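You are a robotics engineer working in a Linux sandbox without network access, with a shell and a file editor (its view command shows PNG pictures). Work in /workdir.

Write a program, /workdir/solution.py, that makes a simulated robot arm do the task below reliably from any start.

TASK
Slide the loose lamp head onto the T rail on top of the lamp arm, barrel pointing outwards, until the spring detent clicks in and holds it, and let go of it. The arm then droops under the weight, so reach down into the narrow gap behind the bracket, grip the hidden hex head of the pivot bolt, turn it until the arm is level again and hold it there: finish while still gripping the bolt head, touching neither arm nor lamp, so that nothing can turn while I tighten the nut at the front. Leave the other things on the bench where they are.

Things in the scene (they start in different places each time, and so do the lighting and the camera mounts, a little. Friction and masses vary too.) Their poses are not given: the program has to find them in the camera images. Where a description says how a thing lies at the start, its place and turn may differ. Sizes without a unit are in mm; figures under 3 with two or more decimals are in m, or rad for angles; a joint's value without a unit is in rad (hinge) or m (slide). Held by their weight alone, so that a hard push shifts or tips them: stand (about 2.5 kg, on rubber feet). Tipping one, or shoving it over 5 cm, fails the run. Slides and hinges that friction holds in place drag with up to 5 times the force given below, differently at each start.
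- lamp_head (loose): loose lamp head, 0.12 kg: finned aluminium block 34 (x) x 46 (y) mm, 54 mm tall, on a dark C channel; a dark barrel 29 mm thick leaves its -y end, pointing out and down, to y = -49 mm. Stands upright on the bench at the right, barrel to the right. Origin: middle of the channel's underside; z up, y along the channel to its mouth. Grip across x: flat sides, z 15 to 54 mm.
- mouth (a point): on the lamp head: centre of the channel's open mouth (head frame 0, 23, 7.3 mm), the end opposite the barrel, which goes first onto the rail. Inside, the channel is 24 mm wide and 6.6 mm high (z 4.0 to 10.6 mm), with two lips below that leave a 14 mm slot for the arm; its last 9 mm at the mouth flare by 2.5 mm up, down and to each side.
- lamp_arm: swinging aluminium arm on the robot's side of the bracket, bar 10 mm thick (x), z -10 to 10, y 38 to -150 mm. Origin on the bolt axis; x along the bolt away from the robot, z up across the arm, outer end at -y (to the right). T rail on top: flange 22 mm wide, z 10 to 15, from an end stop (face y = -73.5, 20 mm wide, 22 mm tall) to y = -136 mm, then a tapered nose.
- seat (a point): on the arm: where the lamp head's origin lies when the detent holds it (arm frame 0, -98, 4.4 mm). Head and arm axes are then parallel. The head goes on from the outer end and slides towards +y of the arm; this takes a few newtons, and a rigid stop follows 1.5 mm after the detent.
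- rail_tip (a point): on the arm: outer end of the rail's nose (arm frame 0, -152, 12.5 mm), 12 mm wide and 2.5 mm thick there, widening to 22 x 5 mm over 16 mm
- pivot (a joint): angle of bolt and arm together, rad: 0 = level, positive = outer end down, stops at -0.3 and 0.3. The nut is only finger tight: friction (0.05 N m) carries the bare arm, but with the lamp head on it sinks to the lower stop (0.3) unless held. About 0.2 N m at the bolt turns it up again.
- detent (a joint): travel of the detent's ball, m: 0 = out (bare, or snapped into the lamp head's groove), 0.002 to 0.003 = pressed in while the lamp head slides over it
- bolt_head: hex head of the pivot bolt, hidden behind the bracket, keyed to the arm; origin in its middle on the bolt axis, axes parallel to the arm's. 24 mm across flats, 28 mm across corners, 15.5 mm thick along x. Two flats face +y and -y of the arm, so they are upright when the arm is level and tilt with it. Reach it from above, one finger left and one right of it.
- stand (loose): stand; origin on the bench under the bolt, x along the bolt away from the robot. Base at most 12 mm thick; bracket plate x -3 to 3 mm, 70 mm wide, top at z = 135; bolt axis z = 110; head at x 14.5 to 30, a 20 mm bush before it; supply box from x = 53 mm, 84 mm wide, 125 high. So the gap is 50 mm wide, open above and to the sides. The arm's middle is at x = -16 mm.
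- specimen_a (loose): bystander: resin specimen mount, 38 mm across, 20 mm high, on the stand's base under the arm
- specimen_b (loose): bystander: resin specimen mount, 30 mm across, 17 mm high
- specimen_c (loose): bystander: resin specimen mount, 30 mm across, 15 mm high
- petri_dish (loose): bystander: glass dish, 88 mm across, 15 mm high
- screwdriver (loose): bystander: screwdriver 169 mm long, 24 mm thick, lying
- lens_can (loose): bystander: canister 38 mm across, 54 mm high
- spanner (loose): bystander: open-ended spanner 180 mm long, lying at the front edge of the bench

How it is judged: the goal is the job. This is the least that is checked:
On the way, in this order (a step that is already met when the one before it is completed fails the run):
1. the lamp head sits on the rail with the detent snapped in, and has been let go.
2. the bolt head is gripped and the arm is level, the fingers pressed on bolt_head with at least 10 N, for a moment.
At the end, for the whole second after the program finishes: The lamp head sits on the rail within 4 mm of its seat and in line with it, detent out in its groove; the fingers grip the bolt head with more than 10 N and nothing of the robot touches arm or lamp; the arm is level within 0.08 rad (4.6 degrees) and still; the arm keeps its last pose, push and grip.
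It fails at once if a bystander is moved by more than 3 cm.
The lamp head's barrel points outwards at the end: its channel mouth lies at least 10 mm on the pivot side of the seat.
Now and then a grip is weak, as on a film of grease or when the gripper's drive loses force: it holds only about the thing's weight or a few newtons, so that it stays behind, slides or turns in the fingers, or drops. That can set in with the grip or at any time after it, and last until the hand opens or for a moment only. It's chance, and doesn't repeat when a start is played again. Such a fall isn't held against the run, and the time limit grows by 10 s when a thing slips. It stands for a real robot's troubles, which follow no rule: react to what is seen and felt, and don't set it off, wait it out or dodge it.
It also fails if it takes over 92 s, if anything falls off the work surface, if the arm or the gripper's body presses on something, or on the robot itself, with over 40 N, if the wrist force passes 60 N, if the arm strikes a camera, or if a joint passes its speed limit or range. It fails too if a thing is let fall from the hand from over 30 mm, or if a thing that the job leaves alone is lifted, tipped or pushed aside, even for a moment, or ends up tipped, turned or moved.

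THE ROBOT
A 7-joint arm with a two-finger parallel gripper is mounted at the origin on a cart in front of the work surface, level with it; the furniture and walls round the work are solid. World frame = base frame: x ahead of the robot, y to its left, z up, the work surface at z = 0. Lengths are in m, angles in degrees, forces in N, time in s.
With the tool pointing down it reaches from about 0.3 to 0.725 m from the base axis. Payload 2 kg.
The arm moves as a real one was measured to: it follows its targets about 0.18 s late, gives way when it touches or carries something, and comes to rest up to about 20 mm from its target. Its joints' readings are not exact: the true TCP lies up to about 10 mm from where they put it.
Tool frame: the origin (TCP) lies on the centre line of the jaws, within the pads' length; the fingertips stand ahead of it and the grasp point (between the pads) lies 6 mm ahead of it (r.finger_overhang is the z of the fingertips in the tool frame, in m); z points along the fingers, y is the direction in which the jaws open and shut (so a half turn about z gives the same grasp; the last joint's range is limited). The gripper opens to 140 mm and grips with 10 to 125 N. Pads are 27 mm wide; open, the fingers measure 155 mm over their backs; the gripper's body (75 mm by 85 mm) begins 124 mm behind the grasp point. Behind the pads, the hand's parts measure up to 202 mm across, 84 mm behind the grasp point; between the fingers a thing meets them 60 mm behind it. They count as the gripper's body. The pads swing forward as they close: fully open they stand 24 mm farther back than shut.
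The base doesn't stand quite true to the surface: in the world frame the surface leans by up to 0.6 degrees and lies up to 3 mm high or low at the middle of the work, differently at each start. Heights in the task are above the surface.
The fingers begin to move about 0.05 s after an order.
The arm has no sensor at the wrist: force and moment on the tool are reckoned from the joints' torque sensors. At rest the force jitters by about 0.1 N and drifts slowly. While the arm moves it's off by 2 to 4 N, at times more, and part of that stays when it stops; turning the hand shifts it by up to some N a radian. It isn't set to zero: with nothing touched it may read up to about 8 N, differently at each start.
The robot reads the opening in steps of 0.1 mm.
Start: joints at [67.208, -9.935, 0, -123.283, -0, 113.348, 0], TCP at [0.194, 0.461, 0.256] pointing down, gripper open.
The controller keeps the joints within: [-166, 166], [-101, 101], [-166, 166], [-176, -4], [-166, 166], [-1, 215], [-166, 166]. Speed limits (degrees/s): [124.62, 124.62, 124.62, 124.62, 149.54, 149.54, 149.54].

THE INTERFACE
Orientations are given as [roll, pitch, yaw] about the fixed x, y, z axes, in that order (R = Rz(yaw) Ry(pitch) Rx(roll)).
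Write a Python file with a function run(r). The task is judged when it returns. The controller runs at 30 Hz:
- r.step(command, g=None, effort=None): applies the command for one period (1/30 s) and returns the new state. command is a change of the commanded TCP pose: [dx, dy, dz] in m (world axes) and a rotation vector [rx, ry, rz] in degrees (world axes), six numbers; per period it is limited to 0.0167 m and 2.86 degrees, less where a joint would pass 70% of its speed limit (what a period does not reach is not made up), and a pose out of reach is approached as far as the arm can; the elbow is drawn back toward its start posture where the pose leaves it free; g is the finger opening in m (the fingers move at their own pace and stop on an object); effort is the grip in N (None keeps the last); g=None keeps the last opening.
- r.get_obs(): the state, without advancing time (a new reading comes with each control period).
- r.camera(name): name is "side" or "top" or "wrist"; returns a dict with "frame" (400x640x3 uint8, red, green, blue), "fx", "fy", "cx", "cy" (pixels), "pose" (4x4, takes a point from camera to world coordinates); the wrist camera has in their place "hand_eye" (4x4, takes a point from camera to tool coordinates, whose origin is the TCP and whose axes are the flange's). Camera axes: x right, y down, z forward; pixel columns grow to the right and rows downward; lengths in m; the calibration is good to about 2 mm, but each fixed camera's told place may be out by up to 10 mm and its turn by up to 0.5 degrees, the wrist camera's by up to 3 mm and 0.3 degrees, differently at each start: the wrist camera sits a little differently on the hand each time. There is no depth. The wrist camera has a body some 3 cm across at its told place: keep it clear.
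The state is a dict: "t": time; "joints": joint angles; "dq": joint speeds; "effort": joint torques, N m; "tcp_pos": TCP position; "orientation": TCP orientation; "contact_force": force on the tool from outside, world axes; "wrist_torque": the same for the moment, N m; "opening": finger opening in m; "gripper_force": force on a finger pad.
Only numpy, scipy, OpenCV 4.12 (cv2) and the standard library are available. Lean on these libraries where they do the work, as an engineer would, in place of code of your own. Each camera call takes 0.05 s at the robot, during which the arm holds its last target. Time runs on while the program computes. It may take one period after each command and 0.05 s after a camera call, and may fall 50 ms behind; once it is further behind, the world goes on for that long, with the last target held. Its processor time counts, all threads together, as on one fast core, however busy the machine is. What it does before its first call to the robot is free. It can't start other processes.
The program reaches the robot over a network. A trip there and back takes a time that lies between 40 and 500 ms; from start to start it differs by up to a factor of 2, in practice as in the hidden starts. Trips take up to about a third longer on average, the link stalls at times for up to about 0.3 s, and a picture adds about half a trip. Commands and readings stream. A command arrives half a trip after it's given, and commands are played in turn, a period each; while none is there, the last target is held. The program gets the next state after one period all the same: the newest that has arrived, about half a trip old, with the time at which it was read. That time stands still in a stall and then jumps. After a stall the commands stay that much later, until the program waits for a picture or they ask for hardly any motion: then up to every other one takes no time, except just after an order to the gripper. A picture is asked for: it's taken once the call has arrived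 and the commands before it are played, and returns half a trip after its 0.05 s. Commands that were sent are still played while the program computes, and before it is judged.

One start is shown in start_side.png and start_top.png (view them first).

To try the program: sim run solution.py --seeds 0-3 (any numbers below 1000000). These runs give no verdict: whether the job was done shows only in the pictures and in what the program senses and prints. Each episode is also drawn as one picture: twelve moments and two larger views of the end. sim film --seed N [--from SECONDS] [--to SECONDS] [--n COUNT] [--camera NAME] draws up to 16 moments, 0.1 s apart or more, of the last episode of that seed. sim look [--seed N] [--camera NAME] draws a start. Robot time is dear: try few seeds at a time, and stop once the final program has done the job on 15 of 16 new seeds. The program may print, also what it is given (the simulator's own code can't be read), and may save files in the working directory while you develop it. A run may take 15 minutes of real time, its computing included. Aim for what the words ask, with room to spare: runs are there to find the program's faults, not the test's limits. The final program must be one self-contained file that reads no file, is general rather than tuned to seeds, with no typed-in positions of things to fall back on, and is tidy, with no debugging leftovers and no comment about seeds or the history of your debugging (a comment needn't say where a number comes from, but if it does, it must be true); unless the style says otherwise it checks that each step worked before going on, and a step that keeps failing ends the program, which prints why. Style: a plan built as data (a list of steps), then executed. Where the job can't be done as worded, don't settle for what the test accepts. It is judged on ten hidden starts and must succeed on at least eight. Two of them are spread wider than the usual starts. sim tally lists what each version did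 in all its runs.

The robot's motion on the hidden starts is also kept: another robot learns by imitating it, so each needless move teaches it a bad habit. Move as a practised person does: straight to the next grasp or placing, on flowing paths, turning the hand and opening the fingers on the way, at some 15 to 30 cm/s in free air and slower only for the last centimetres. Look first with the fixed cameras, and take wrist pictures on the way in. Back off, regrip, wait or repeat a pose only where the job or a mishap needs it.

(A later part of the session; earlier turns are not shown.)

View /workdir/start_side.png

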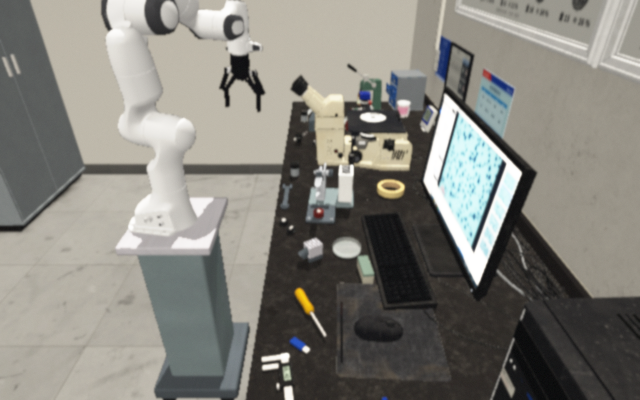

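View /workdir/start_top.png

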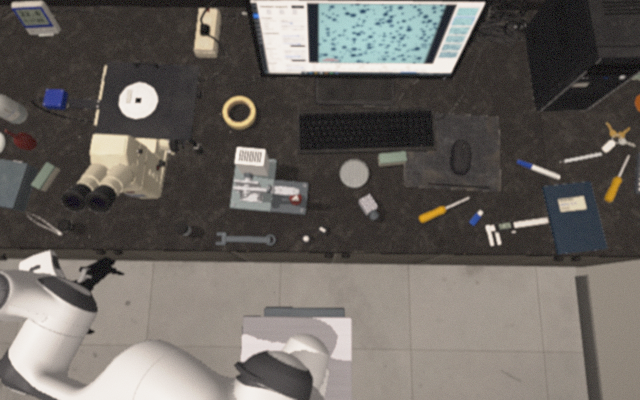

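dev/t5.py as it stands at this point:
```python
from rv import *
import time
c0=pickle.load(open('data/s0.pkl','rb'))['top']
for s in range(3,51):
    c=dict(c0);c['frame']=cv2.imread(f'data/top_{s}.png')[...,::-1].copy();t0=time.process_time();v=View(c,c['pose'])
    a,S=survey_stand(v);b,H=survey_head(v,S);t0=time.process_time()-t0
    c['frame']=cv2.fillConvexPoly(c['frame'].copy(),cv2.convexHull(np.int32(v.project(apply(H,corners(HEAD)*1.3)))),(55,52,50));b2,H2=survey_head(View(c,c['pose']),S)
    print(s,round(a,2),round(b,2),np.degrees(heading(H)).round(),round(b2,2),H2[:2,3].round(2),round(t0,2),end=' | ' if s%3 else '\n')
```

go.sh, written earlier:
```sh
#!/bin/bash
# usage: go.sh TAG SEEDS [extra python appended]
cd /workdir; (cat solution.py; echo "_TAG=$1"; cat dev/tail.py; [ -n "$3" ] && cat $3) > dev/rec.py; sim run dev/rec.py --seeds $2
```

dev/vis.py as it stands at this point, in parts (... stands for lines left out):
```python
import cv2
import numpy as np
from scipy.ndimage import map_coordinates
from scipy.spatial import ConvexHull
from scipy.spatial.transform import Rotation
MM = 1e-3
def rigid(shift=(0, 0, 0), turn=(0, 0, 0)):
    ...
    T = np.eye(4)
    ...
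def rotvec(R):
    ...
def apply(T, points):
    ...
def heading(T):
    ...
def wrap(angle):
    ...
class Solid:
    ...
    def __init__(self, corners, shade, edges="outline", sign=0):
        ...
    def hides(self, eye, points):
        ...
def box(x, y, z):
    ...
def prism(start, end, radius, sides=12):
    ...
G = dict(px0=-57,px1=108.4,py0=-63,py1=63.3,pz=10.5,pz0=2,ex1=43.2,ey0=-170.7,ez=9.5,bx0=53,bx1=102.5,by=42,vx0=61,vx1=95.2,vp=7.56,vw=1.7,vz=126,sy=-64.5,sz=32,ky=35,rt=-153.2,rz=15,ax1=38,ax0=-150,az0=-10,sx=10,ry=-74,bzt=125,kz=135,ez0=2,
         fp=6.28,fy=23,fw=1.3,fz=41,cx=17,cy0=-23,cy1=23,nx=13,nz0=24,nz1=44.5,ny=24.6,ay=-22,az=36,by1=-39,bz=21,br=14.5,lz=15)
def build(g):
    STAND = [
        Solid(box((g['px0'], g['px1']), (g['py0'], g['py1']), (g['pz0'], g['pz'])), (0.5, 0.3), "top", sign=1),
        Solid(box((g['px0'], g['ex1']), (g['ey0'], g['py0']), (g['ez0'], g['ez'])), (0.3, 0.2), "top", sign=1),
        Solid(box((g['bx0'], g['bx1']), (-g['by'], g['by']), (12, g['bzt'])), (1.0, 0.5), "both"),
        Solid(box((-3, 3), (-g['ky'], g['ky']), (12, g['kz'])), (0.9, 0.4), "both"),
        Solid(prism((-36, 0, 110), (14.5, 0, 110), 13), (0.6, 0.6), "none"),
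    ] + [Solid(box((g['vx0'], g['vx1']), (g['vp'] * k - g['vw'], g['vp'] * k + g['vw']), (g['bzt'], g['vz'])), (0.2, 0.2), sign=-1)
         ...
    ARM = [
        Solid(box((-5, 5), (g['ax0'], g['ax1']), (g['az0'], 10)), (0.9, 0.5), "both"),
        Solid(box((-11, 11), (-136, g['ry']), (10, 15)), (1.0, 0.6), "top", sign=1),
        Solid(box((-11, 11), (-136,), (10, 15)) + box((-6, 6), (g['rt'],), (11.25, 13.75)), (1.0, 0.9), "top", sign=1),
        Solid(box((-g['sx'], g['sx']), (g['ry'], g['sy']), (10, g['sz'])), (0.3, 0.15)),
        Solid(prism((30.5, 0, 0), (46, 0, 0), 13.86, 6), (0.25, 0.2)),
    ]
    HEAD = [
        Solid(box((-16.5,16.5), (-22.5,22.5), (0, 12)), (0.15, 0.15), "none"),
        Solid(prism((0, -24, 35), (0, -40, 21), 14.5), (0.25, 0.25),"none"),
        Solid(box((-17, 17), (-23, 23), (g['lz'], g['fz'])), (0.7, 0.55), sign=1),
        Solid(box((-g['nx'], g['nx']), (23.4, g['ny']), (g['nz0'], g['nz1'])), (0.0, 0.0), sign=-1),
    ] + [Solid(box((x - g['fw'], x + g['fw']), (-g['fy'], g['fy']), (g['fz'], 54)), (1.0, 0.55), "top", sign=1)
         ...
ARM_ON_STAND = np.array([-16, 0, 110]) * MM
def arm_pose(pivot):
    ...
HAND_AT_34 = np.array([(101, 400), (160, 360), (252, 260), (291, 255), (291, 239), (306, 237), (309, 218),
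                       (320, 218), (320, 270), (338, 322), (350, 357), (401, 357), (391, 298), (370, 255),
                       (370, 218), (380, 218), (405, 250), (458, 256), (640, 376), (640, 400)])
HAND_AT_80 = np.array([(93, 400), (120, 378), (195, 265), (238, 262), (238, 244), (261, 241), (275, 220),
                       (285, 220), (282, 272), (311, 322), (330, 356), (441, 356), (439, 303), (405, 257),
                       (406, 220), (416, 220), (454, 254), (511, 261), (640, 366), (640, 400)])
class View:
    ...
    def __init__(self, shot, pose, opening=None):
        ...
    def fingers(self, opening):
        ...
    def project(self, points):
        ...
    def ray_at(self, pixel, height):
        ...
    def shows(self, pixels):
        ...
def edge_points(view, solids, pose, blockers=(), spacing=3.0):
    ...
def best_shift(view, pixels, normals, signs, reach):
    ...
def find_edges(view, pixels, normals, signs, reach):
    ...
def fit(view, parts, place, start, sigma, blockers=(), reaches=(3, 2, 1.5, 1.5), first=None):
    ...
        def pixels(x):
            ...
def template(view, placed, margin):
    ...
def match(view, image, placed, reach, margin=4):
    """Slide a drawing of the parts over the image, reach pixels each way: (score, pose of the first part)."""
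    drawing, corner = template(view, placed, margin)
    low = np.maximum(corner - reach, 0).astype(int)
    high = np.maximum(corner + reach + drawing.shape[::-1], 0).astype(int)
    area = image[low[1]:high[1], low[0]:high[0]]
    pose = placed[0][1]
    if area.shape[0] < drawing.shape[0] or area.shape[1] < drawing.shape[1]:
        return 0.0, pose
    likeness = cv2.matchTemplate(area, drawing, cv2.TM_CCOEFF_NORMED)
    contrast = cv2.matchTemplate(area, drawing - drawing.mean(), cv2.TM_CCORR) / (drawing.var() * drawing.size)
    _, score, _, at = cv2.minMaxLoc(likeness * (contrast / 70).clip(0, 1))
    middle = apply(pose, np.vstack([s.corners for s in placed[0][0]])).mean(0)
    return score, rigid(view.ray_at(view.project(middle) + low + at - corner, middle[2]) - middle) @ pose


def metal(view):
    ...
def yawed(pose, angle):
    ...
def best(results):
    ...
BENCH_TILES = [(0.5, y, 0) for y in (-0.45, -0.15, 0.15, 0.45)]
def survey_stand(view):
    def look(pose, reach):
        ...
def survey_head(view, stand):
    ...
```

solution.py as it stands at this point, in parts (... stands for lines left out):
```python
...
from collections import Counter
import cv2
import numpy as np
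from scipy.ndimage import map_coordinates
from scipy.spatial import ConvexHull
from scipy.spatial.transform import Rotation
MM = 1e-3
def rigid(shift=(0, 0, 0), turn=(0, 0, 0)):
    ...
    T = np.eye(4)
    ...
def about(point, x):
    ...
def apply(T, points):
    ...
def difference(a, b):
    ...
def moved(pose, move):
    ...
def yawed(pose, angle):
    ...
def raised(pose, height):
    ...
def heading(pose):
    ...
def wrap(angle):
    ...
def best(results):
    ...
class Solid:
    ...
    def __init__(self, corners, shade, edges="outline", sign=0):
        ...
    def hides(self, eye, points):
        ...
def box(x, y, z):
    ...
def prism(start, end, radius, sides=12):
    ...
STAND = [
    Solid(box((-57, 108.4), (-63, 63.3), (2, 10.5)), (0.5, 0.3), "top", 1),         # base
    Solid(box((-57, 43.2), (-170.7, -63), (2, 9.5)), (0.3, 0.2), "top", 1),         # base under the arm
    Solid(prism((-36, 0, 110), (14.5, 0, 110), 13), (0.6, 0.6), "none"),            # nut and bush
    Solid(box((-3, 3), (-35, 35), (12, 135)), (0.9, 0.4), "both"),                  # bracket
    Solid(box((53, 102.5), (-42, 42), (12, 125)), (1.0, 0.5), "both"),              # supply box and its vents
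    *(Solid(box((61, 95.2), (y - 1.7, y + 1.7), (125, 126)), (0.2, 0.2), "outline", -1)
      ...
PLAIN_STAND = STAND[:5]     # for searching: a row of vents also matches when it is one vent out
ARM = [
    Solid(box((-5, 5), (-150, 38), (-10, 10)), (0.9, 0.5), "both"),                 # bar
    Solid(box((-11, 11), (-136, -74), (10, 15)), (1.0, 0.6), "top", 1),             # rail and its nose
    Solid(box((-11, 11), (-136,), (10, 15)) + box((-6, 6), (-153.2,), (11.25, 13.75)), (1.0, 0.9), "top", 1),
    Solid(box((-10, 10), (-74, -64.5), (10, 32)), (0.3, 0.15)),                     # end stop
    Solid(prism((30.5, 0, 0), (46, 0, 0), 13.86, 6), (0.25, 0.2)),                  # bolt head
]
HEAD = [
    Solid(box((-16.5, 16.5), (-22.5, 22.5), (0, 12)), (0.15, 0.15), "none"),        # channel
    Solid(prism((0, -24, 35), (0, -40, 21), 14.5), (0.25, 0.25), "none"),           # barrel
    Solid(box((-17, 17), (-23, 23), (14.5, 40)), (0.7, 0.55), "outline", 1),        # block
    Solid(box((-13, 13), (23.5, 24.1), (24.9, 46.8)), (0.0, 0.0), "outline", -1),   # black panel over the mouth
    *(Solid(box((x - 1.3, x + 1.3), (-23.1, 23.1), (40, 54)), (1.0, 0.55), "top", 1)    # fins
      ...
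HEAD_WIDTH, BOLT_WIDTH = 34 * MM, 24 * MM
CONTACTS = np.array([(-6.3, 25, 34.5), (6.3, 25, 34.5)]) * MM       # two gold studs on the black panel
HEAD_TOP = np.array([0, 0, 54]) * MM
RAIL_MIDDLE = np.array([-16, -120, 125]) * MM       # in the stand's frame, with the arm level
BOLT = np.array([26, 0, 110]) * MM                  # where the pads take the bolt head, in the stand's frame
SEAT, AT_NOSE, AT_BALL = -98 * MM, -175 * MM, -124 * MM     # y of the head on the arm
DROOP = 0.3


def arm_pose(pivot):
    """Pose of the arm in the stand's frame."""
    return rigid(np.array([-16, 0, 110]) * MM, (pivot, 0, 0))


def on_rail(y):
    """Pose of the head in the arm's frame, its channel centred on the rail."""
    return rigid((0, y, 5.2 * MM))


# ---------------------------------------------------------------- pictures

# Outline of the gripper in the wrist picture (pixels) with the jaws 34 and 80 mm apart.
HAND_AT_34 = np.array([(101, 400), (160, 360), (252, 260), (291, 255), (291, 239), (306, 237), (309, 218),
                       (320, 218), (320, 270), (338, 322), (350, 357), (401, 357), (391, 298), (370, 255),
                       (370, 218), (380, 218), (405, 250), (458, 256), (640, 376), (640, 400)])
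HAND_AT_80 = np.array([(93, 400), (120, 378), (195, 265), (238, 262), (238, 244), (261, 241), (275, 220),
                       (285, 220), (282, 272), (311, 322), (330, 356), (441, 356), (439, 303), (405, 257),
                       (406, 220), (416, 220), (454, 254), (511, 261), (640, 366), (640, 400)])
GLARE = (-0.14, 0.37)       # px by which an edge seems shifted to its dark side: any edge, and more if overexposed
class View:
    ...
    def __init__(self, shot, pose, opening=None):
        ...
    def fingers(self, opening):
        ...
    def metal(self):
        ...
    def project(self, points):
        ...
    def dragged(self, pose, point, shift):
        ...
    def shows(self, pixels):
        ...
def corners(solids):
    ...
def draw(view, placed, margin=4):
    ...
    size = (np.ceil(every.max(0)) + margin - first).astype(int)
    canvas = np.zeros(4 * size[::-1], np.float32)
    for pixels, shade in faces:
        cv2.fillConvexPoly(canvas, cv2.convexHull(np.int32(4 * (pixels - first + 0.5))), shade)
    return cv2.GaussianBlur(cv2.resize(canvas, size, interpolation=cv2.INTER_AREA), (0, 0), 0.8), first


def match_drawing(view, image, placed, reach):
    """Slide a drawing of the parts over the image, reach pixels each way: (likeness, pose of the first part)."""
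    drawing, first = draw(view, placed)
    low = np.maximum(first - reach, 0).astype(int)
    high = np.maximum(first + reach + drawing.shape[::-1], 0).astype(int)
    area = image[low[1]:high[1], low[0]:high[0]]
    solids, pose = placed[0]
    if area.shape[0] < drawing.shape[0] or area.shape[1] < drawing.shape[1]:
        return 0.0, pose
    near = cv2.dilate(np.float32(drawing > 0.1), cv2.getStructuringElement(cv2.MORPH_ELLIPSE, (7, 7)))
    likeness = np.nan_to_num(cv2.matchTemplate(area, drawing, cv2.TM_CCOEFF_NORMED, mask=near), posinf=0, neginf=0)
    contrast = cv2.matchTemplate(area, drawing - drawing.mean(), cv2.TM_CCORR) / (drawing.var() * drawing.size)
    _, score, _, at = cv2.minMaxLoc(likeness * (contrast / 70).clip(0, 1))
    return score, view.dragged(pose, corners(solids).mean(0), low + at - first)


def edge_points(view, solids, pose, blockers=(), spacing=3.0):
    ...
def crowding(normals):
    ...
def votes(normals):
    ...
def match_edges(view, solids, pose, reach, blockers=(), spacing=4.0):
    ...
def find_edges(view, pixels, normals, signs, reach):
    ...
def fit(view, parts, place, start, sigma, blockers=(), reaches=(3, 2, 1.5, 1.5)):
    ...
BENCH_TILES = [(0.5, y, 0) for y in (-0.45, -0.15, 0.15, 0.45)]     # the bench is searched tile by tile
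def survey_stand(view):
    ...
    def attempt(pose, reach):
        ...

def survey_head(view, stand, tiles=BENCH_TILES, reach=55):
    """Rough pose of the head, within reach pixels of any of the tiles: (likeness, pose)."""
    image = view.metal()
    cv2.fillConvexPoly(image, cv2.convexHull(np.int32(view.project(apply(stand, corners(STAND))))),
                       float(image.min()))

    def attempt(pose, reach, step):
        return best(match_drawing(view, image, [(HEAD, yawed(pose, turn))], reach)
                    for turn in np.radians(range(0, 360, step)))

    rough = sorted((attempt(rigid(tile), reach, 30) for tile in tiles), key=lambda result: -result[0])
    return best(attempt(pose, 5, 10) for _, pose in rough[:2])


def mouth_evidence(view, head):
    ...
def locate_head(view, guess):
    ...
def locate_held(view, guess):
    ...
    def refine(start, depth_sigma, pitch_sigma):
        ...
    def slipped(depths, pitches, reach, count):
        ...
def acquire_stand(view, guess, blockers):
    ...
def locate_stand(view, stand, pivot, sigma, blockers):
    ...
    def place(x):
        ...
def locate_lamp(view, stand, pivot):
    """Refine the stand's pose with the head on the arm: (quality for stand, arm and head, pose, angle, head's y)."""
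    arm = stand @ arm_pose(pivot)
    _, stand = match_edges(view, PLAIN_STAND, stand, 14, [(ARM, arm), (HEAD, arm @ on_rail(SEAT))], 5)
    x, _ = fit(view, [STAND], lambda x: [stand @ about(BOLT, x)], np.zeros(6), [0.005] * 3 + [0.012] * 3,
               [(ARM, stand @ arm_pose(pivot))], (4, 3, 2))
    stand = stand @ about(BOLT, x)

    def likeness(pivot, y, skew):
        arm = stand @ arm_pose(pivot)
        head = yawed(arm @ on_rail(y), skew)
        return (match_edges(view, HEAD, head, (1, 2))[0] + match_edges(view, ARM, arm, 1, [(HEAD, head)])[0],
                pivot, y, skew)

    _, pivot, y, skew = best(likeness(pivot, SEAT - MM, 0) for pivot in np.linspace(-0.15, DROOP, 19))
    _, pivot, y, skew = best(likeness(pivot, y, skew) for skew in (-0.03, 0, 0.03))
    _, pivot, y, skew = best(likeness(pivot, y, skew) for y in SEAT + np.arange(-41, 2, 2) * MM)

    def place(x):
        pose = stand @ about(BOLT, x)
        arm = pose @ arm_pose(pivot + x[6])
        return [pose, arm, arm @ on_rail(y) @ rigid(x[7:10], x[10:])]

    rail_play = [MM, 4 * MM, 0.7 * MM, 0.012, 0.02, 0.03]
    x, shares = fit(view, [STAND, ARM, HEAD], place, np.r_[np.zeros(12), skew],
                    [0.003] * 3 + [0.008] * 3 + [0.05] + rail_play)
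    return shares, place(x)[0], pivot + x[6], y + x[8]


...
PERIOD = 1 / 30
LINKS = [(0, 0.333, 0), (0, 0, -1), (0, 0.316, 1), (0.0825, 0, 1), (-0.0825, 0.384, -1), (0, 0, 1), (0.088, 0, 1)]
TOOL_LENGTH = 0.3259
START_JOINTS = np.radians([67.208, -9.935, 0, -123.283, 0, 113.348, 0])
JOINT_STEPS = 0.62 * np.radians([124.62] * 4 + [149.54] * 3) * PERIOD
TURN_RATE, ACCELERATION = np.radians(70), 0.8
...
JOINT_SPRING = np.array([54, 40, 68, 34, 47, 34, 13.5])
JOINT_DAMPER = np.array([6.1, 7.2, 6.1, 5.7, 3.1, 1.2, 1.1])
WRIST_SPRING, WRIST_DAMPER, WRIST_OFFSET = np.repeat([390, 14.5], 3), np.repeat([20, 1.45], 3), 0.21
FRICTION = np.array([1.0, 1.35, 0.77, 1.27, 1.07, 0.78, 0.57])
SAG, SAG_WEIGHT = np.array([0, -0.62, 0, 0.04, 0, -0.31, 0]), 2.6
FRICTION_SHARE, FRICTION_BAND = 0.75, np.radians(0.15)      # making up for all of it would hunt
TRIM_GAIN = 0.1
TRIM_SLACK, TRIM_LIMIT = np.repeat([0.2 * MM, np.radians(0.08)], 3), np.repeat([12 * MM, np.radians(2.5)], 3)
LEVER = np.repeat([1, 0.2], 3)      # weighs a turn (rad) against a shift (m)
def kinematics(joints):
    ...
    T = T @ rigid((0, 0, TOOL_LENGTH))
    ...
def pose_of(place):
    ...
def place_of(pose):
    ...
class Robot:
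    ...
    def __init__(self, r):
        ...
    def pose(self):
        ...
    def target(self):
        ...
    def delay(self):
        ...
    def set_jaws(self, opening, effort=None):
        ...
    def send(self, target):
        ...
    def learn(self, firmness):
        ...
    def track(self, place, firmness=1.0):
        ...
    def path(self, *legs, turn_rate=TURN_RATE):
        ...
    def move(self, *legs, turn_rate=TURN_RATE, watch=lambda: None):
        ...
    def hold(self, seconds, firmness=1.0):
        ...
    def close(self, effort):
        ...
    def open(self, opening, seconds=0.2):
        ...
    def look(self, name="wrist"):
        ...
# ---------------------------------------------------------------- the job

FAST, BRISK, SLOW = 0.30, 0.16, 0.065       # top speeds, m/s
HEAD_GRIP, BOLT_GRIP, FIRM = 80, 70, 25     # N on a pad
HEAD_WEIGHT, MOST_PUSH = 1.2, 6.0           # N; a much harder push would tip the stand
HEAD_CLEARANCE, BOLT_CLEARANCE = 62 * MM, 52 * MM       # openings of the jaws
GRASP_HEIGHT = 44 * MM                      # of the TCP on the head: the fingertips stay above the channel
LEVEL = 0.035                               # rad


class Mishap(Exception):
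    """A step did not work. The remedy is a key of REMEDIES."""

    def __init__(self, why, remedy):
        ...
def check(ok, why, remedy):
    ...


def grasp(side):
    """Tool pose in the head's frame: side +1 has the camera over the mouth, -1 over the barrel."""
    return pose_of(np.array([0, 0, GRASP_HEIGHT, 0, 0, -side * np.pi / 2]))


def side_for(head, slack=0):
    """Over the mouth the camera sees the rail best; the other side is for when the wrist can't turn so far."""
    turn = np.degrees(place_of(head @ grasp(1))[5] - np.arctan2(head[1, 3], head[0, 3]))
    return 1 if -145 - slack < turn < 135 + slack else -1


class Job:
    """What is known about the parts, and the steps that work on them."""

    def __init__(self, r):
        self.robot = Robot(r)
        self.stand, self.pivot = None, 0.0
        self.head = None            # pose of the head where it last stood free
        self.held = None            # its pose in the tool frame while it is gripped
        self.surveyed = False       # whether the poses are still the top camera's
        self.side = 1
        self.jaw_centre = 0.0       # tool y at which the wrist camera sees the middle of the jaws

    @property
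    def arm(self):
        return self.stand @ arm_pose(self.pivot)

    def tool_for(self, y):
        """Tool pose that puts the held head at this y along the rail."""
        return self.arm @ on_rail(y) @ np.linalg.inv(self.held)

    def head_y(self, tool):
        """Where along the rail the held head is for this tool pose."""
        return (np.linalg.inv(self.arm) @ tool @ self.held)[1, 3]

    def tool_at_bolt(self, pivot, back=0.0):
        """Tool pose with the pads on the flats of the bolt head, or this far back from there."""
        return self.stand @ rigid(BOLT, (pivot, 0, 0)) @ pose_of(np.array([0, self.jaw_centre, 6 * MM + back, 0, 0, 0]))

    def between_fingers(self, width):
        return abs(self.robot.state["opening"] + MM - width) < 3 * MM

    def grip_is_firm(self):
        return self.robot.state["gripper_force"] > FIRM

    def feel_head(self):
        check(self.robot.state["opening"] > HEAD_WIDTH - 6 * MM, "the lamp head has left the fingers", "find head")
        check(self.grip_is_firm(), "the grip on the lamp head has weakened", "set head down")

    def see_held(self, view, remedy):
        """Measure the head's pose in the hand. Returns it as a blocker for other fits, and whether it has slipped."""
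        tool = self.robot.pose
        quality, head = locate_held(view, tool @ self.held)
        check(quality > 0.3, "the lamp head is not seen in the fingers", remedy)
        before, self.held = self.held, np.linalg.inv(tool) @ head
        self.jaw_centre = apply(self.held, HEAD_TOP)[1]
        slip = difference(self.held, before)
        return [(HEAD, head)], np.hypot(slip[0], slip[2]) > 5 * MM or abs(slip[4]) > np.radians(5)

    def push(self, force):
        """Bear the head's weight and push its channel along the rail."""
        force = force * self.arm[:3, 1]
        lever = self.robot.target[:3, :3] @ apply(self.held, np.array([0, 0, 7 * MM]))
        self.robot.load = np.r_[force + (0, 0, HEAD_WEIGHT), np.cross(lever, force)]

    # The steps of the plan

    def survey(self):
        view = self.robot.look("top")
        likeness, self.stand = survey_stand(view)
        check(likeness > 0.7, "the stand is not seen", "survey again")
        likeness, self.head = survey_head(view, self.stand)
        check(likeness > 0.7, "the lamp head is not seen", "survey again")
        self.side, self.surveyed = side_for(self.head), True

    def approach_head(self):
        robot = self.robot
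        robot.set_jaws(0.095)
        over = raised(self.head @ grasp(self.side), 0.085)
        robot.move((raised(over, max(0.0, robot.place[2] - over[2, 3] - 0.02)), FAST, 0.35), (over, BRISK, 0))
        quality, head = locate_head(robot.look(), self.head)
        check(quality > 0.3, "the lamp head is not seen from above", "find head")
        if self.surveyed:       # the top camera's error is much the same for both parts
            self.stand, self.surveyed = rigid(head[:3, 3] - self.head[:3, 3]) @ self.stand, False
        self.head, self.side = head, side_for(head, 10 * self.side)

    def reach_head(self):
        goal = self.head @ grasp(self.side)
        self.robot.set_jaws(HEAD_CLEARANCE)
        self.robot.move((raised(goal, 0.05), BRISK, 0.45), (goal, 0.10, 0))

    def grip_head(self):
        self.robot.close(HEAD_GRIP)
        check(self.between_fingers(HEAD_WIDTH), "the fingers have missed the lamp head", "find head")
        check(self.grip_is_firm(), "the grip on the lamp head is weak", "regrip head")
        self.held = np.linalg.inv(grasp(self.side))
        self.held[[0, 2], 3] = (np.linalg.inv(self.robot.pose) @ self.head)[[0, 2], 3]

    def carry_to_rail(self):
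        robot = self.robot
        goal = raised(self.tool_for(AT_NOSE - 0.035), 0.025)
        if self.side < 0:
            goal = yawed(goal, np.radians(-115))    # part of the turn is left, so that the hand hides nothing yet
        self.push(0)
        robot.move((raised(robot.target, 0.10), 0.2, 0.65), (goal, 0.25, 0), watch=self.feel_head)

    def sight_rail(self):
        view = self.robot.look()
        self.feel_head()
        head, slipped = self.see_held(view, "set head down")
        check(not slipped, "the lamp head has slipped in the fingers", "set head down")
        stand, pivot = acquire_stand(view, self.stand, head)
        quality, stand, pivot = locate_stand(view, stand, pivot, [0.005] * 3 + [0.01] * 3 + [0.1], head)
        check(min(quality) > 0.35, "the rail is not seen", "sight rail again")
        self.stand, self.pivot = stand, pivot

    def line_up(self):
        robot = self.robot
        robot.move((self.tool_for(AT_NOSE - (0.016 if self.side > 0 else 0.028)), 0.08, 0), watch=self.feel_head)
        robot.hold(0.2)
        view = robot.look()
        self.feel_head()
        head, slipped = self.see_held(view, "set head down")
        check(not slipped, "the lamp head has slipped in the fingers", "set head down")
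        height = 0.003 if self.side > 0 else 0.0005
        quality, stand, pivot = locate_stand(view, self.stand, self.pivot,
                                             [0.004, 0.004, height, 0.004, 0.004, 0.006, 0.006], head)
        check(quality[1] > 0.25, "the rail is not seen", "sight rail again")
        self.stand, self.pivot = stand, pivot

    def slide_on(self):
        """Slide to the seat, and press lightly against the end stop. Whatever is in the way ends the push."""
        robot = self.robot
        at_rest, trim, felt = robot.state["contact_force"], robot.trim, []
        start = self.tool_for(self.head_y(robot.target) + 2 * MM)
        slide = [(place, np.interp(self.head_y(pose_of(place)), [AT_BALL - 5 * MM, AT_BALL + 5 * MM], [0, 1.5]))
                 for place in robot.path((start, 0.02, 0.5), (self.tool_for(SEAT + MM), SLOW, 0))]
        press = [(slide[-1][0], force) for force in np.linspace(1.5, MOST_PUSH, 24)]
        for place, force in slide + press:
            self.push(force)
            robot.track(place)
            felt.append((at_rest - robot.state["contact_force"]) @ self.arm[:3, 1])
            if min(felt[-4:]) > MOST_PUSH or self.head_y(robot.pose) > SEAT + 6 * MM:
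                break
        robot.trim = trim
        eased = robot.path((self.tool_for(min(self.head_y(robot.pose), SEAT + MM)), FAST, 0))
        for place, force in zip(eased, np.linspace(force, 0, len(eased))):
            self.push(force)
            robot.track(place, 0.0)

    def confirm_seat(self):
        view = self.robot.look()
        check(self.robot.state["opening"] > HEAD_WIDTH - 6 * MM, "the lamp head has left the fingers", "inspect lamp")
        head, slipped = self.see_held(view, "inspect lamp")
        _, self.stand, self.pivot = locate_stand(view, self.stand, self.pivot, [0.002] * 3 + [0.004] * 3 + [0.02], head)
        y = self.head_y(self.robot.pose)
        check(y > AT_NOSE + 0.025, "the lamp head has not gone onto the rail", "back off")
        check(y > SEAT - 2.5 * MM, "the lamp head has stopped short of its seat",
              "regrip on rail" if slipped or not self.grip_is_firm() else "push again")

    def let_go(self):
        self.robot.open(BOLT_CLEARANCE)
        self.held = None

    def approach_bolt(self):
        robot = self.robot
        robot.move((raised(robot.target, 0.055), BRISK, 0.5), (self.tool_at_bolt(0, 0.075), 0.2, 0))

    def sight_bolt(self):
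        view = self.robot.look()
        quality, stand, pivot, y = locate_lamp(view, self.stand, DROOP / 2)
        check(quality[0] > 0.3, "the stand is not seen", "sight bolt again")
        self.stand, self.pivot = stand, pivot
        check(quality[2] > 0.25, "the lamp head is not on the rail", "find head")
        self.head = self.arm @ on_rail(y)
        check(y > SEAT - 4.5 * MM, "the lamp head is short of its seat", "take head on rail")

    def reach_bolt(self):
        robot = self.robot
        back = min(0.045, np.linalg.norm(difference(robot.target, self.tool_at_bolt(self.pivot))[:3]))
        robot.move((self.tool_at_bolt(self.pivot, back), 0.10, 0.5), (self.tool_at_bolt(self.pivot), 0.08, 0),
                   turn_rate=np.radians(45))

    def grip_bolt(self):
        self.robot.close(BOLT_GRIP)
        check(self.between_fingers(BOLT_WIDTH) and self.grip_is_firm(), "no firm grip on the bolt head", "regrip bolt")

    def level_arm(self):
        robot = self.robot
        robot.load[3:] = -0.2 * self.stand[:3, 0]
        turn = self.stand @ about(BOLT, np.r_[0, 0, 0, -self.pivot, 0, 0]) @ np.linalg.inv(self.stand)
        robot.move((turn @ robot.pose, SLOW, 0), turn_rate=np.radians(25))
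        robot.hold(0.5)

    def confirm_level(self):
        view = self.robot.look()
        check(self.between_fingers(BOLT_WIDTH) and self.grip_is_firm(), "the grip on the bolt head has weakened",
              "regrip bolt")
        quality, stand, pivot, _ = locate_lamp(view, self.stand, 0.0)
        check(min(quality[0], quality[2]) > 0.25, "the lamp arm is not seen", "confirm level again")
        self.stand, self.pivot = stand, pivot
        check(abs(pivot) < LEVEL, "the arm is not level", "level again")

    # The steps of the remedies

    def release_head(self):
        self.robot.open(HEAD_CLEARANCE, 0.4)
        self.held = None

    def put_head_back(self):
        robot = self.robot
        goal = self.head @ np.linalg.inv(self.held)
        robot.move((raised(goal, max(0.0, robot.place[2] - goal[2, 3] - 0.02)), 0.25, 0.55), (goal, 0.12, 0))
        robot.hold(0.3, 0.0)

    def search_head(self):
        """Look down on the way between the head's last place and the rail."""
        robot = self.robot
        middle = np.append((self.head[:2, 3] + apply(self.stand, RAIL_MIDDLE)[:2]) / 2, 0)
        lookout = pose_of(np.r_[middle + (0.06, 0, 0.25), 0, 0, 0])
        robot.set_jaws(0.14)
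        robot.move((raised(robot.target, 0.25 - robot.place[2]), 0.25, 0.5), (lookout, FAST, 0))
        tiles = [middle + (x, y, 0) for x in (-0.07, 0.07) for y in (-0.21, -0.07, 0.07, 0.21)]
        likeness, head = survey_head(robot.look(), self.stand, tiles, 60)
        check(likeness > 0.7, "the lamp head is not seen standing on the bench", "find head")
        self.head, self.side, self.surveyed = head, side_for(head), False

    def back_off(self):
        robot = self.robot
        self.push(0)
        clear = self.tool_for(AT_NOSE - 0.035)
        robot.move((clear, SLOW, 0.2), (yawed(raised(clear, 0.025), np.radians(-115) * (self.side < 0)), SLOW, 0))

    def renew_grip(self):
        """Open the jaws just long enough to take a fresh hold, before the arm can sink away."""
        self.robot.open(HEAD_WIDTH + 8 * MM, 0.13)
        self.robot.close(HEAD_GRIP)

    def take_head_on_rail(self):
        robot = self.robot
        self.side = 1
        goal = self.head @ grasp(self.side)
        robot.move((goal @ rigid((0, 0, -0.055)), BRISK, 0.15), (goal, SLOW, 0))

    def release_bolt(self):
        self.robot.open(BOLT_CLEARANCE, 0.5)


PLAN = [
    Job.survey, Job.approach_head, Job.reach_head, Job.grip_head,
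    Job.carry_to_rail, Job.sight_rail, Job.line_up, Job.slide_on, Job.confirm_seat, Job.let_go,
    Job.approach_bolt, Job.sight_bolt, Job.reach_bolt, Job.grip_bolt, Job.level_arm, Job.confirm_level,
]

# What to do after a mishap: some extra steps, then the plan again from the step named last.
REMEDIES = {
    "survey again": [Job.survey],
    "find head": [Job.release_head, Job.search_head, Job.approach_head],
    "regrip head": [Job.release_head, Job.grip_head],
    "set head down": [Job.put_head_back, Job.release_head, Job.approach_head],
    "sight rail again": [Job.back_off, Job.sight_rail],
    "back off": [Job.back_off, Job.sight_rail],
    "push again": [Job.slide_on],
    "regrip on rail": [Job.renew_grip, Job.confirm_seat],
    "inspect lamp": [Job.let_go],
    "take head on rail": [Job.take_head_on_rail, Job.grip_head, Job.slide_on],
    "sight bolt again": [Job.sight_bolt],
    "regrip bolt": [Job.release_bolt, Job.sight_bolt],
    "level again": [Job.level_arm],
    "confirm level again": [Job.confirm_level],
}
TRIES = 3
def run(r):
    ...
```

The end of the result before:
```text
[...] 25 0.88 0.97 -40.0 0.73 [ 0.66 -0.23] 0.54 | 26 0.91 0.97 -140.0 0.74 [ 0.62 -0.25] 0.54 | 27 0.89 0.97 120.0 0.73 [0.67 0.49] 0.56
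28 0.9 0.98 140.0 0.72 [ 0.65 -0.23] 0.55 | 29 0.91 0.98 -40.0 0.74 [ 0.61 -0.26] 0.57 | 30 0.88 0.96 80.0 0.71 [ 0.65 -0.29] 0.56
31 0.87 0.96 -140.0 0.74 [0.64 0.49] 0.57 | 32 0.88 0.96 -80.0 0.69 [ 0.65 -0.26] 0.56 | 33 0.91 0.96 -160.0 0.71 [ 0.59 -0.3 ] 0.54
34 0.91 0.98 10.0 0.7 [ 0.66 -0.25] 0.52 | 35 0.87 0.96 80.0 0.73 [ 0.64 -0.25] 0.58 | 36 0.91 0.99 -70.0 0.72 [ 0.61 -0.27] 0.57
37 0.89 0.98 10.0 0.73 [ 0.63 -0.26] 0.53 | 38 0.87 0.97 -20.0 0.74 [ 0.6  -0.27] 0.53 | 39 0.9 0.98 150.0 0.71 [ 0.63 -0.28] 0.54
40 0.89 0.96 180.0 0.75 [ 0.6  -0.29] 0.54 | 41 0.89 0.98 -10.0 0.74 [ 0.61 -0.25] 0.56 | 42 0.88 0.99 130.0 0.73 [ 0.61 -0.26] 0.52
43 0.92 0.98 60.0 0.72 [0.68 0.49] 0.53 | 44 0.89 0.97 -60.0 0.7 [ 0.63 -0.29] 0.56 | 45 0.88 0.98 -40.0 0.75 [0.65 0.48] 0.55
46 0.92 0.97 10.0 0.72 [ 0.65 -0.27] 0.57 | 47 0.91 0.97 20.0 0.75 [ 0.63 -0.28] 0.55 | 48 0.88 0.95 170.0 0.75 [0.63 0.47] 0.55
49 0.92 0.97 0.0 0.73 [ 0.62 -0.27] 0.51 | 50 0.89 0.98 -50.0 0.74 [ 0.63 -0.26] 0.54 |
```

```bash
cd /workdir; python3 - <<'E'
exec(open('dev/ed.py').read())
between('def match_drawing(','    drawing, first =','''def match_drawing(view, image, placed, reach, snug=False):
    """Slide a drawing of the parts over the image, reach pixels each way: (likeness, pose of the first part).

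    snug: let things next to the parts count for less, which takes longer.
    """
''')
between('    near = cv2.dilate(np.float32(drawing','    contrast = cv2.matchT','''    likeness = cv2.matchTemplate(area, drawing, cv2.TM_CCOEFF_NORMED)
    if snug:
        near = cv2.dilate(np.float32(drawing > 0.1), cv2.getStructuringElement(cv2.MORPH_ELLIPSE, (7, 7)))
        masked = cv2.matchTemplate(area, drawing, cv2.TM_CCOEFF_NORMED, mask=near)
        likeness = 0.4 * likeness + 0.6 * np.nan_to_num(masked, posinf=0, neginf=0)
''')
rep('''    def attempt(pose, reach, step):
        return best(match_drawing(view, image, [(HEAD, yawed(pose, turn))], reach)''','''    def attempt(pose, reach, step, snug=False):
        return best(match_drawing(view, image, [(HEAD, yawed(pose, turn))], reach, snug)''')
rep("attempt(pose, 5, 10) for","attempt(pose, 5, 10, snug=True) for")
rep("    return 1 if -145 - slack < turn < 135 + slack else -1","    return 1 if -145 < turn < 135 else -1")
rep("def side_for(head, slack=0):","def side_for(head):")
rep("        self.head, self.side = head, side_for(head, 10 * self.side)\n","        self.head = head\n        self.side = 1 if robot.target[:3, 0] @ head[:3, 1] < 0 else -1       # whichever the hand is turned to\n")
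rep('''def on_rail(y):
    """Pose of the head in the arm's frame, its channel centred on the rail."""
    return rigid((0, y, 5.2 * MM))''','''def on_rail(y, resting=False):
    """Pose of the head in the arm's frame, its channel centred on the rail or resting on it."""
    return rigid((0, y, (4.4 if resting else 5.2) * MM))''')
rep("arm @ on_rail(y) @ rigid(x[7:10]","arm @ on_rail(y, resting=True) @ rigid(x[7:10]")
rep("0.7 * MM, 0.012, 0.02, 0.03]","0.4 * MM, 0.01, 0.02, 0.03]")
rep("LEVEL = 0.035 ","LEVEL = 0.04  ")
rep('''"no firm grip on the bolt head", "regrip bolt")
''','''"no firm grip on the bolt head", "regrip bolt")
        fingers = self.stand[:3, :3].T @ self.robot.pose[:3, 2]
        self.pivot = np.arctan2(fingers[1], -fingers[2])        # the flats now lie along the pads
''')
rep('''        check(self.robot.state["opening"] > HEAD_WIDTH - 6 * MM, "the lamp head has left the fingers", "find head")
''','''        away = np.linalg.norm(self.robot.pose[:2, 3] - self.head[:2, 3])
        check(self.robot.state["opening"] > HEAD_WIDTH - 6 * MM, "the lamp head has left the fingers",
              "find head" if away > 0.04 else "pick head again")
''')
rep('''    "regrip head":''','''    "pick head again": [Job.release_head, Job.approach_head],
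    "regrip head":''')
rep('''check(likeness > 0.7, "the lamp head is not seen", ''','''check(likeness > 0.8, "the lamp head is not seen", ''')
rep('''check(likeness > 0.7, "the lamp head is not seen standing''','''check(likeness > 0.78, "the lamp head is not seen standing''')
save()
E
(cd dev; python3 t5.py; python3 rp.py "[23]" | grep "bolt\|level")
cat > dev/f1.py <<'E'

# ---- faults: FAULTS = [(step, occurrence, periods into the step, kind, periods)]
_step0=_R.__init__
def _init(s,r):
    _step0(s,r);s.weak=False;s.todo=None;s.left=0;s.last=None
    def doctor(o): return dict(o,gripper_force=3.0) if s.weak else o
    def step(c,g=None,effort=None):
        name,n0=_EV[-1];occ=sum(e[0]==name for e in _EV)
        if g is not None:
            s.last=g
            if g>0.03: s.weak=False
        for f in FAULTS:
            if f[:3]==(name,occ,len(_LOG)-n0):
                print('>>> fault',f)
                if f[3]=='weak': s.weak=True
                else: g=f[3];s.left=f[4]+1
        if s.left:
            s.left-=1
            if s.left==0: g=s.last
        return doctor(r.step(c,g=g,effort=effort))
    s.step=step;s.get_obs=lambda:doctor(r.get_obs())
_R.__init__=_init
E
(cat dev/f1.py; echo "FAULTS=[('grip_head',1,3,'weak',0),('carry_to_rail',1,2,.045,18),('carry_to_rail',2,40,'weak',0),('carry_to_rail',3,45,.0345,4),('level_arm',1,25,'weak',0)]") > dev/fx.py; dev/go.sh 4 4 dev/fx.py
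```

```text
3 0.93 0.97 0.0 0.75 [ 0.65 -0.26] 0.26
4 0.91 0.98 0.0 0.74 [ 0.63 -0.24] 0.23 | 5 0.91 0.98 40.0 0.73 [ 0.64 -0.25] 0.24 | 6 0.93 0.97 -150.0 0.75 [ 0.64 -0.26] 0.24
7 0.91 0.97 -160.0 0.74 [ 0.66 -0.23] 0.24 | 8 0.93 0.97 -30.0 0.73 [ 0.65 -0.24] 0.22 | 9 0.91 0.96 0.0 0.73 [ 0.62 -0.28] 0.22
10 0.93 0.98 20.0 0.74 [ 0.67 -0.24] 0.23 | 11 0.93 0.99 120.0 0.77 [ 0.61 -0.26] 0.23 | 12 0.91 0.98 70.0 0.74 [ 0.63 -0.25] 0.23
13 0.95 0.97 -90.0 0.74 [ 0.66 -0.27] 0.23 | 14 0.95 0.93 50.0 0.77 [ 0.62 -0.26] 0.24 | 15 0.94 0.96 90.0 0.73 [ 0.63 -0.27] 0.24
16 0.92 0.96 -170.0 0.73 [ 0.64 -0.27] 0.22 | 17 0.91 0.98 50.0 0.72 [ 0.66 -0.26] 0.23 | 18 0.94 0.98 -50.0 0.75 [ 0.62 -0.27] 0.23
19 0.94 0.97 -10.0 0.75 [ 0.63 -0.25] 0.23 | 20 0.93 0.96 -150.0 0.78 [ 0.65 -0.26] 0.23 | 21 0.91 0.94 90.0 0.73 [0.66 0.48] 0.22
22 0.92 0.98 30.0 0.74 [ 0.61 -0.26] 0.22 | 23 0.93 0.97 80.0 0.76 [ 0.66 -0.22] 0.22 | 24 0.89 0.96 -160.0 0.72 [ 0.65 -0.27] 0.22
25 0.91 0.97 -40.0 0.73 [ 0.66 -0.23] 0.23 | 26 0.94 0.98 -140.0 0.76 [ 0.62 -0.25] 0.24 | 27 0.92 0.98 120.0 0.72 [ 0.65 -0.23] 0.25
28 0.92 0.97 140.0 0.73 [ 0.65 -0.23] 0.23 | 29 0.94 0.98 -40.0 0.73 [ 0.61 -0.27] 0.23 | 30 0.91 0.96 80.0 0.74 [ 0.65 -0.29] 0.24
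31 0.91 0.97 -140.0 0.72 [0.65 0.5 ] 0.23 | 32 0.92 0.96 -80.0 0.73 [ 0.65 -0.24] 0.24 | 33 0.95 0.96 -160.0 0.74 [ 0.59 -0.28] 0.23
34 0.94 0.98 10.0 0.72 [ 0.66 -0.25] 0.23 | 35 0.92 0.97 80.0 0.75 [ 0.64 -0.25] 0.24 | 36 0.9 0.99 -70.0 0.74 [ 0.61 -0.27] 0.22
37 0.92 0.98 10.0 0.75 [ 0.63 -0.26] 0.22 | 38 0.91 0.97 -20.0 0.76 [ 0.6  -0.28] 0.23 | 39 0.94 0.98 150.0 0.76 [ 0.63 -0.28] 0.23
40 0.93 0.96 -170.0 0.76 [ 0.6  -0.29] 0.22 | 41 0.91 0.98 -10.0 0.75 [ 0.61 -0.25] 0.23 | 42 0.91 0.99 130.0 0.75 [ 0.61 -0.26] 0.23
43 0.95 0.98 60.0 0.72 [ 0.65 -0.25] 0.22 | 44 0.93 0.96 -60.0 0.74 [ 0.63 -0.27] 0.23 | 45 0.91 0.98 -40.0 0.76 [ 0.62 -0.24] 0.23
46 0.95 0.97 10.0 0.74 [ 0.65 -0.27] 0.23 | 47 0.95 0.97 20.0 0.77 [ 0.63 -0.28] 0.24 | 48 0.92 0.96 170.0 0.73 [0.63 0.47] 0.23
49 0.95 0.98 0.0 0.75 [ 0.62 -0.28] 0.24 | 50 0.92 0.98 -50.0 0.76 [ 0.63 -0.26] 0.23 |   sight_bolt    [0.77 0.67 0.68] [503.1 126.2   0.7] [-0.9 -1.9  0.5] pv 0.283 y -100.0
  confirm_level [0.73 0.6  0.68] [504.4 129.8   3.4] [-0.2 -2.2  0.9] pv 0.000 y -99.9
  sight_bolt    [0.72 0.79 0.63] [566.  122.2   2.5] [-0.4 -1.4 -8.1] pv 0.121 y -99.8
  confirm_level [0.82 0.68 0.78] [567.5 123.1   3.9] [-0.1 -1.7 -7.8] pv 0.017 y -99.7
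  sight_bolt    [0.75 0.6  0.81] [537.3 181.4   0.6] [-1.  -0.8  6.9] pv 0.286 y -99.9
  confirm_level [0.83 0.56 0.77] [538.7 184.2   3.4] [-0.5 -1.2  7.2] pv -0.009 y -100.1
  sight_bolt    [0.75 0.64 0.76] [546.2 110.    1.5] [-1.3 -1.3  5.3] pv 0.193 y -100.1
  confirm_level [0.78 0.59 0.81] [548.6 113.    3. ] [-1.1 -1.7  5.4] pv -0.002 y -100.8
  sight_bolt    [0.69 0.71 0.71] [527.3 126.3   3.6] [-0.6 -0.6 -4.9] pv 0.281 y -99.9
  confirm_level [0.77 0.56 0.72] [529.4 129.1   5.6] [-0.1 -1.  -4.7] pv 0.019 y -99.9
  sight_bolt    [0.78 0.8  0.78] [515.  130.4  -1.3] [-1.2 -1.4  1. ] pv -0.060 y -98.4
  sight_bolt    [0.79 0.68 0.6 ] [540.6 178.7   5.5] [-0.2 -1.6 -1.3] pv 0.039 y -98.0
  confirm_level [0.84 0.67 0.84] [542.4 180.3   6.2] [-0.2 -2.1 -1.3] pv 0.009 y -98.6
seed 4: ran (34.74 s, 1.7 s of it while the program computed)
  peaks (forces smoothed over 0.04 s; joint_speed as a share of its limit): {'wrist_N': 30.8, 'joint_speed': 0.39}
  printed:
          survey_stand (0.9133, <[550.8 153.6  -0. ] [ 0.  0. -8.]>)
          survey_head (0.9748, <[ 507.2 -258.5   -0. ] [0. 0. 0.]>)
          locate_head (0.5704, <[ 518.4 -264.4    2.8] [ 0.   0.5 -4.4]>)
    >>> fault ('grip_head', 1, 3, 'weak', 0)
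      7.5 grip_head open 32.2 gf 3 F [ 2.   5.3 -3.1] 
    grip_head: the grip on the lamp head is weak; remedy: regrip head.
      8.5 grip_head open 32.2 gf 81 F [ 3.6  5.1 -2.9] held [ 3.88 -0.   41.93] on arm <[  32.1 -414.1 -110. ] [0.7 0.2 3.8]>
    >>> fault ('carry_to_rail', 1, 2, 0.045, 18)
    carry_to_rail: the grip on the lamp head has weakened; remedy: set head down.
          locate_head (0.2121, <[ 488.7 -263.3   15.4] [ -0.7   0.  168.4]>)
    approach_head: the lamp head is not seen from above; remedy: find head.
          survey_head (0.7945, <[ 489.6 -274.4   -0. ] [ 0.  0. 80.]>)
     16.0 search_head open 139.9 gf 0 F [-3.6  3.6 -0.3] 
          locate_head (0.2663, <[ 485.8 -270.4  -14.6] [ -0.2  -0.3 -11.2]>)
    approach_head: the lamp head is not seen from above; remedy: find head.
          survey_head (0.7981, <[ 485.2 -272.5   -0. ] [  0.   0. -20.]>)
     21.6 search_head open 139.9 gf 0 F [-3.6  4.9 -0.4] 
          locate_head (0.1976, <[ 486.2 -267.4  -11.5] [  0.   -0.1 168.6]>)
    approach_head: the lamp head is not seen from above; remedy: find head.
          survey_head (0.8007, <[ 486.3 -270.4    0. ] [  0.   0. -20.]>)
     29.5 search_head open 139.9 gf 0 F [-3.4  4.5 -1.7] 
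          locate_head (0.1594, <[ 488.7 -267.8  -10.6] [  0.   -0.2 168.5]>)
    Giving up in approach_head: the lamp head is not seen from above, and 'find head' has not helped.
    /workdir/dev/data/run_4_2102.pkl trip 0.32
seed 4 drawn, picture: /workdir/pics/film_14_4.png
1 run
```

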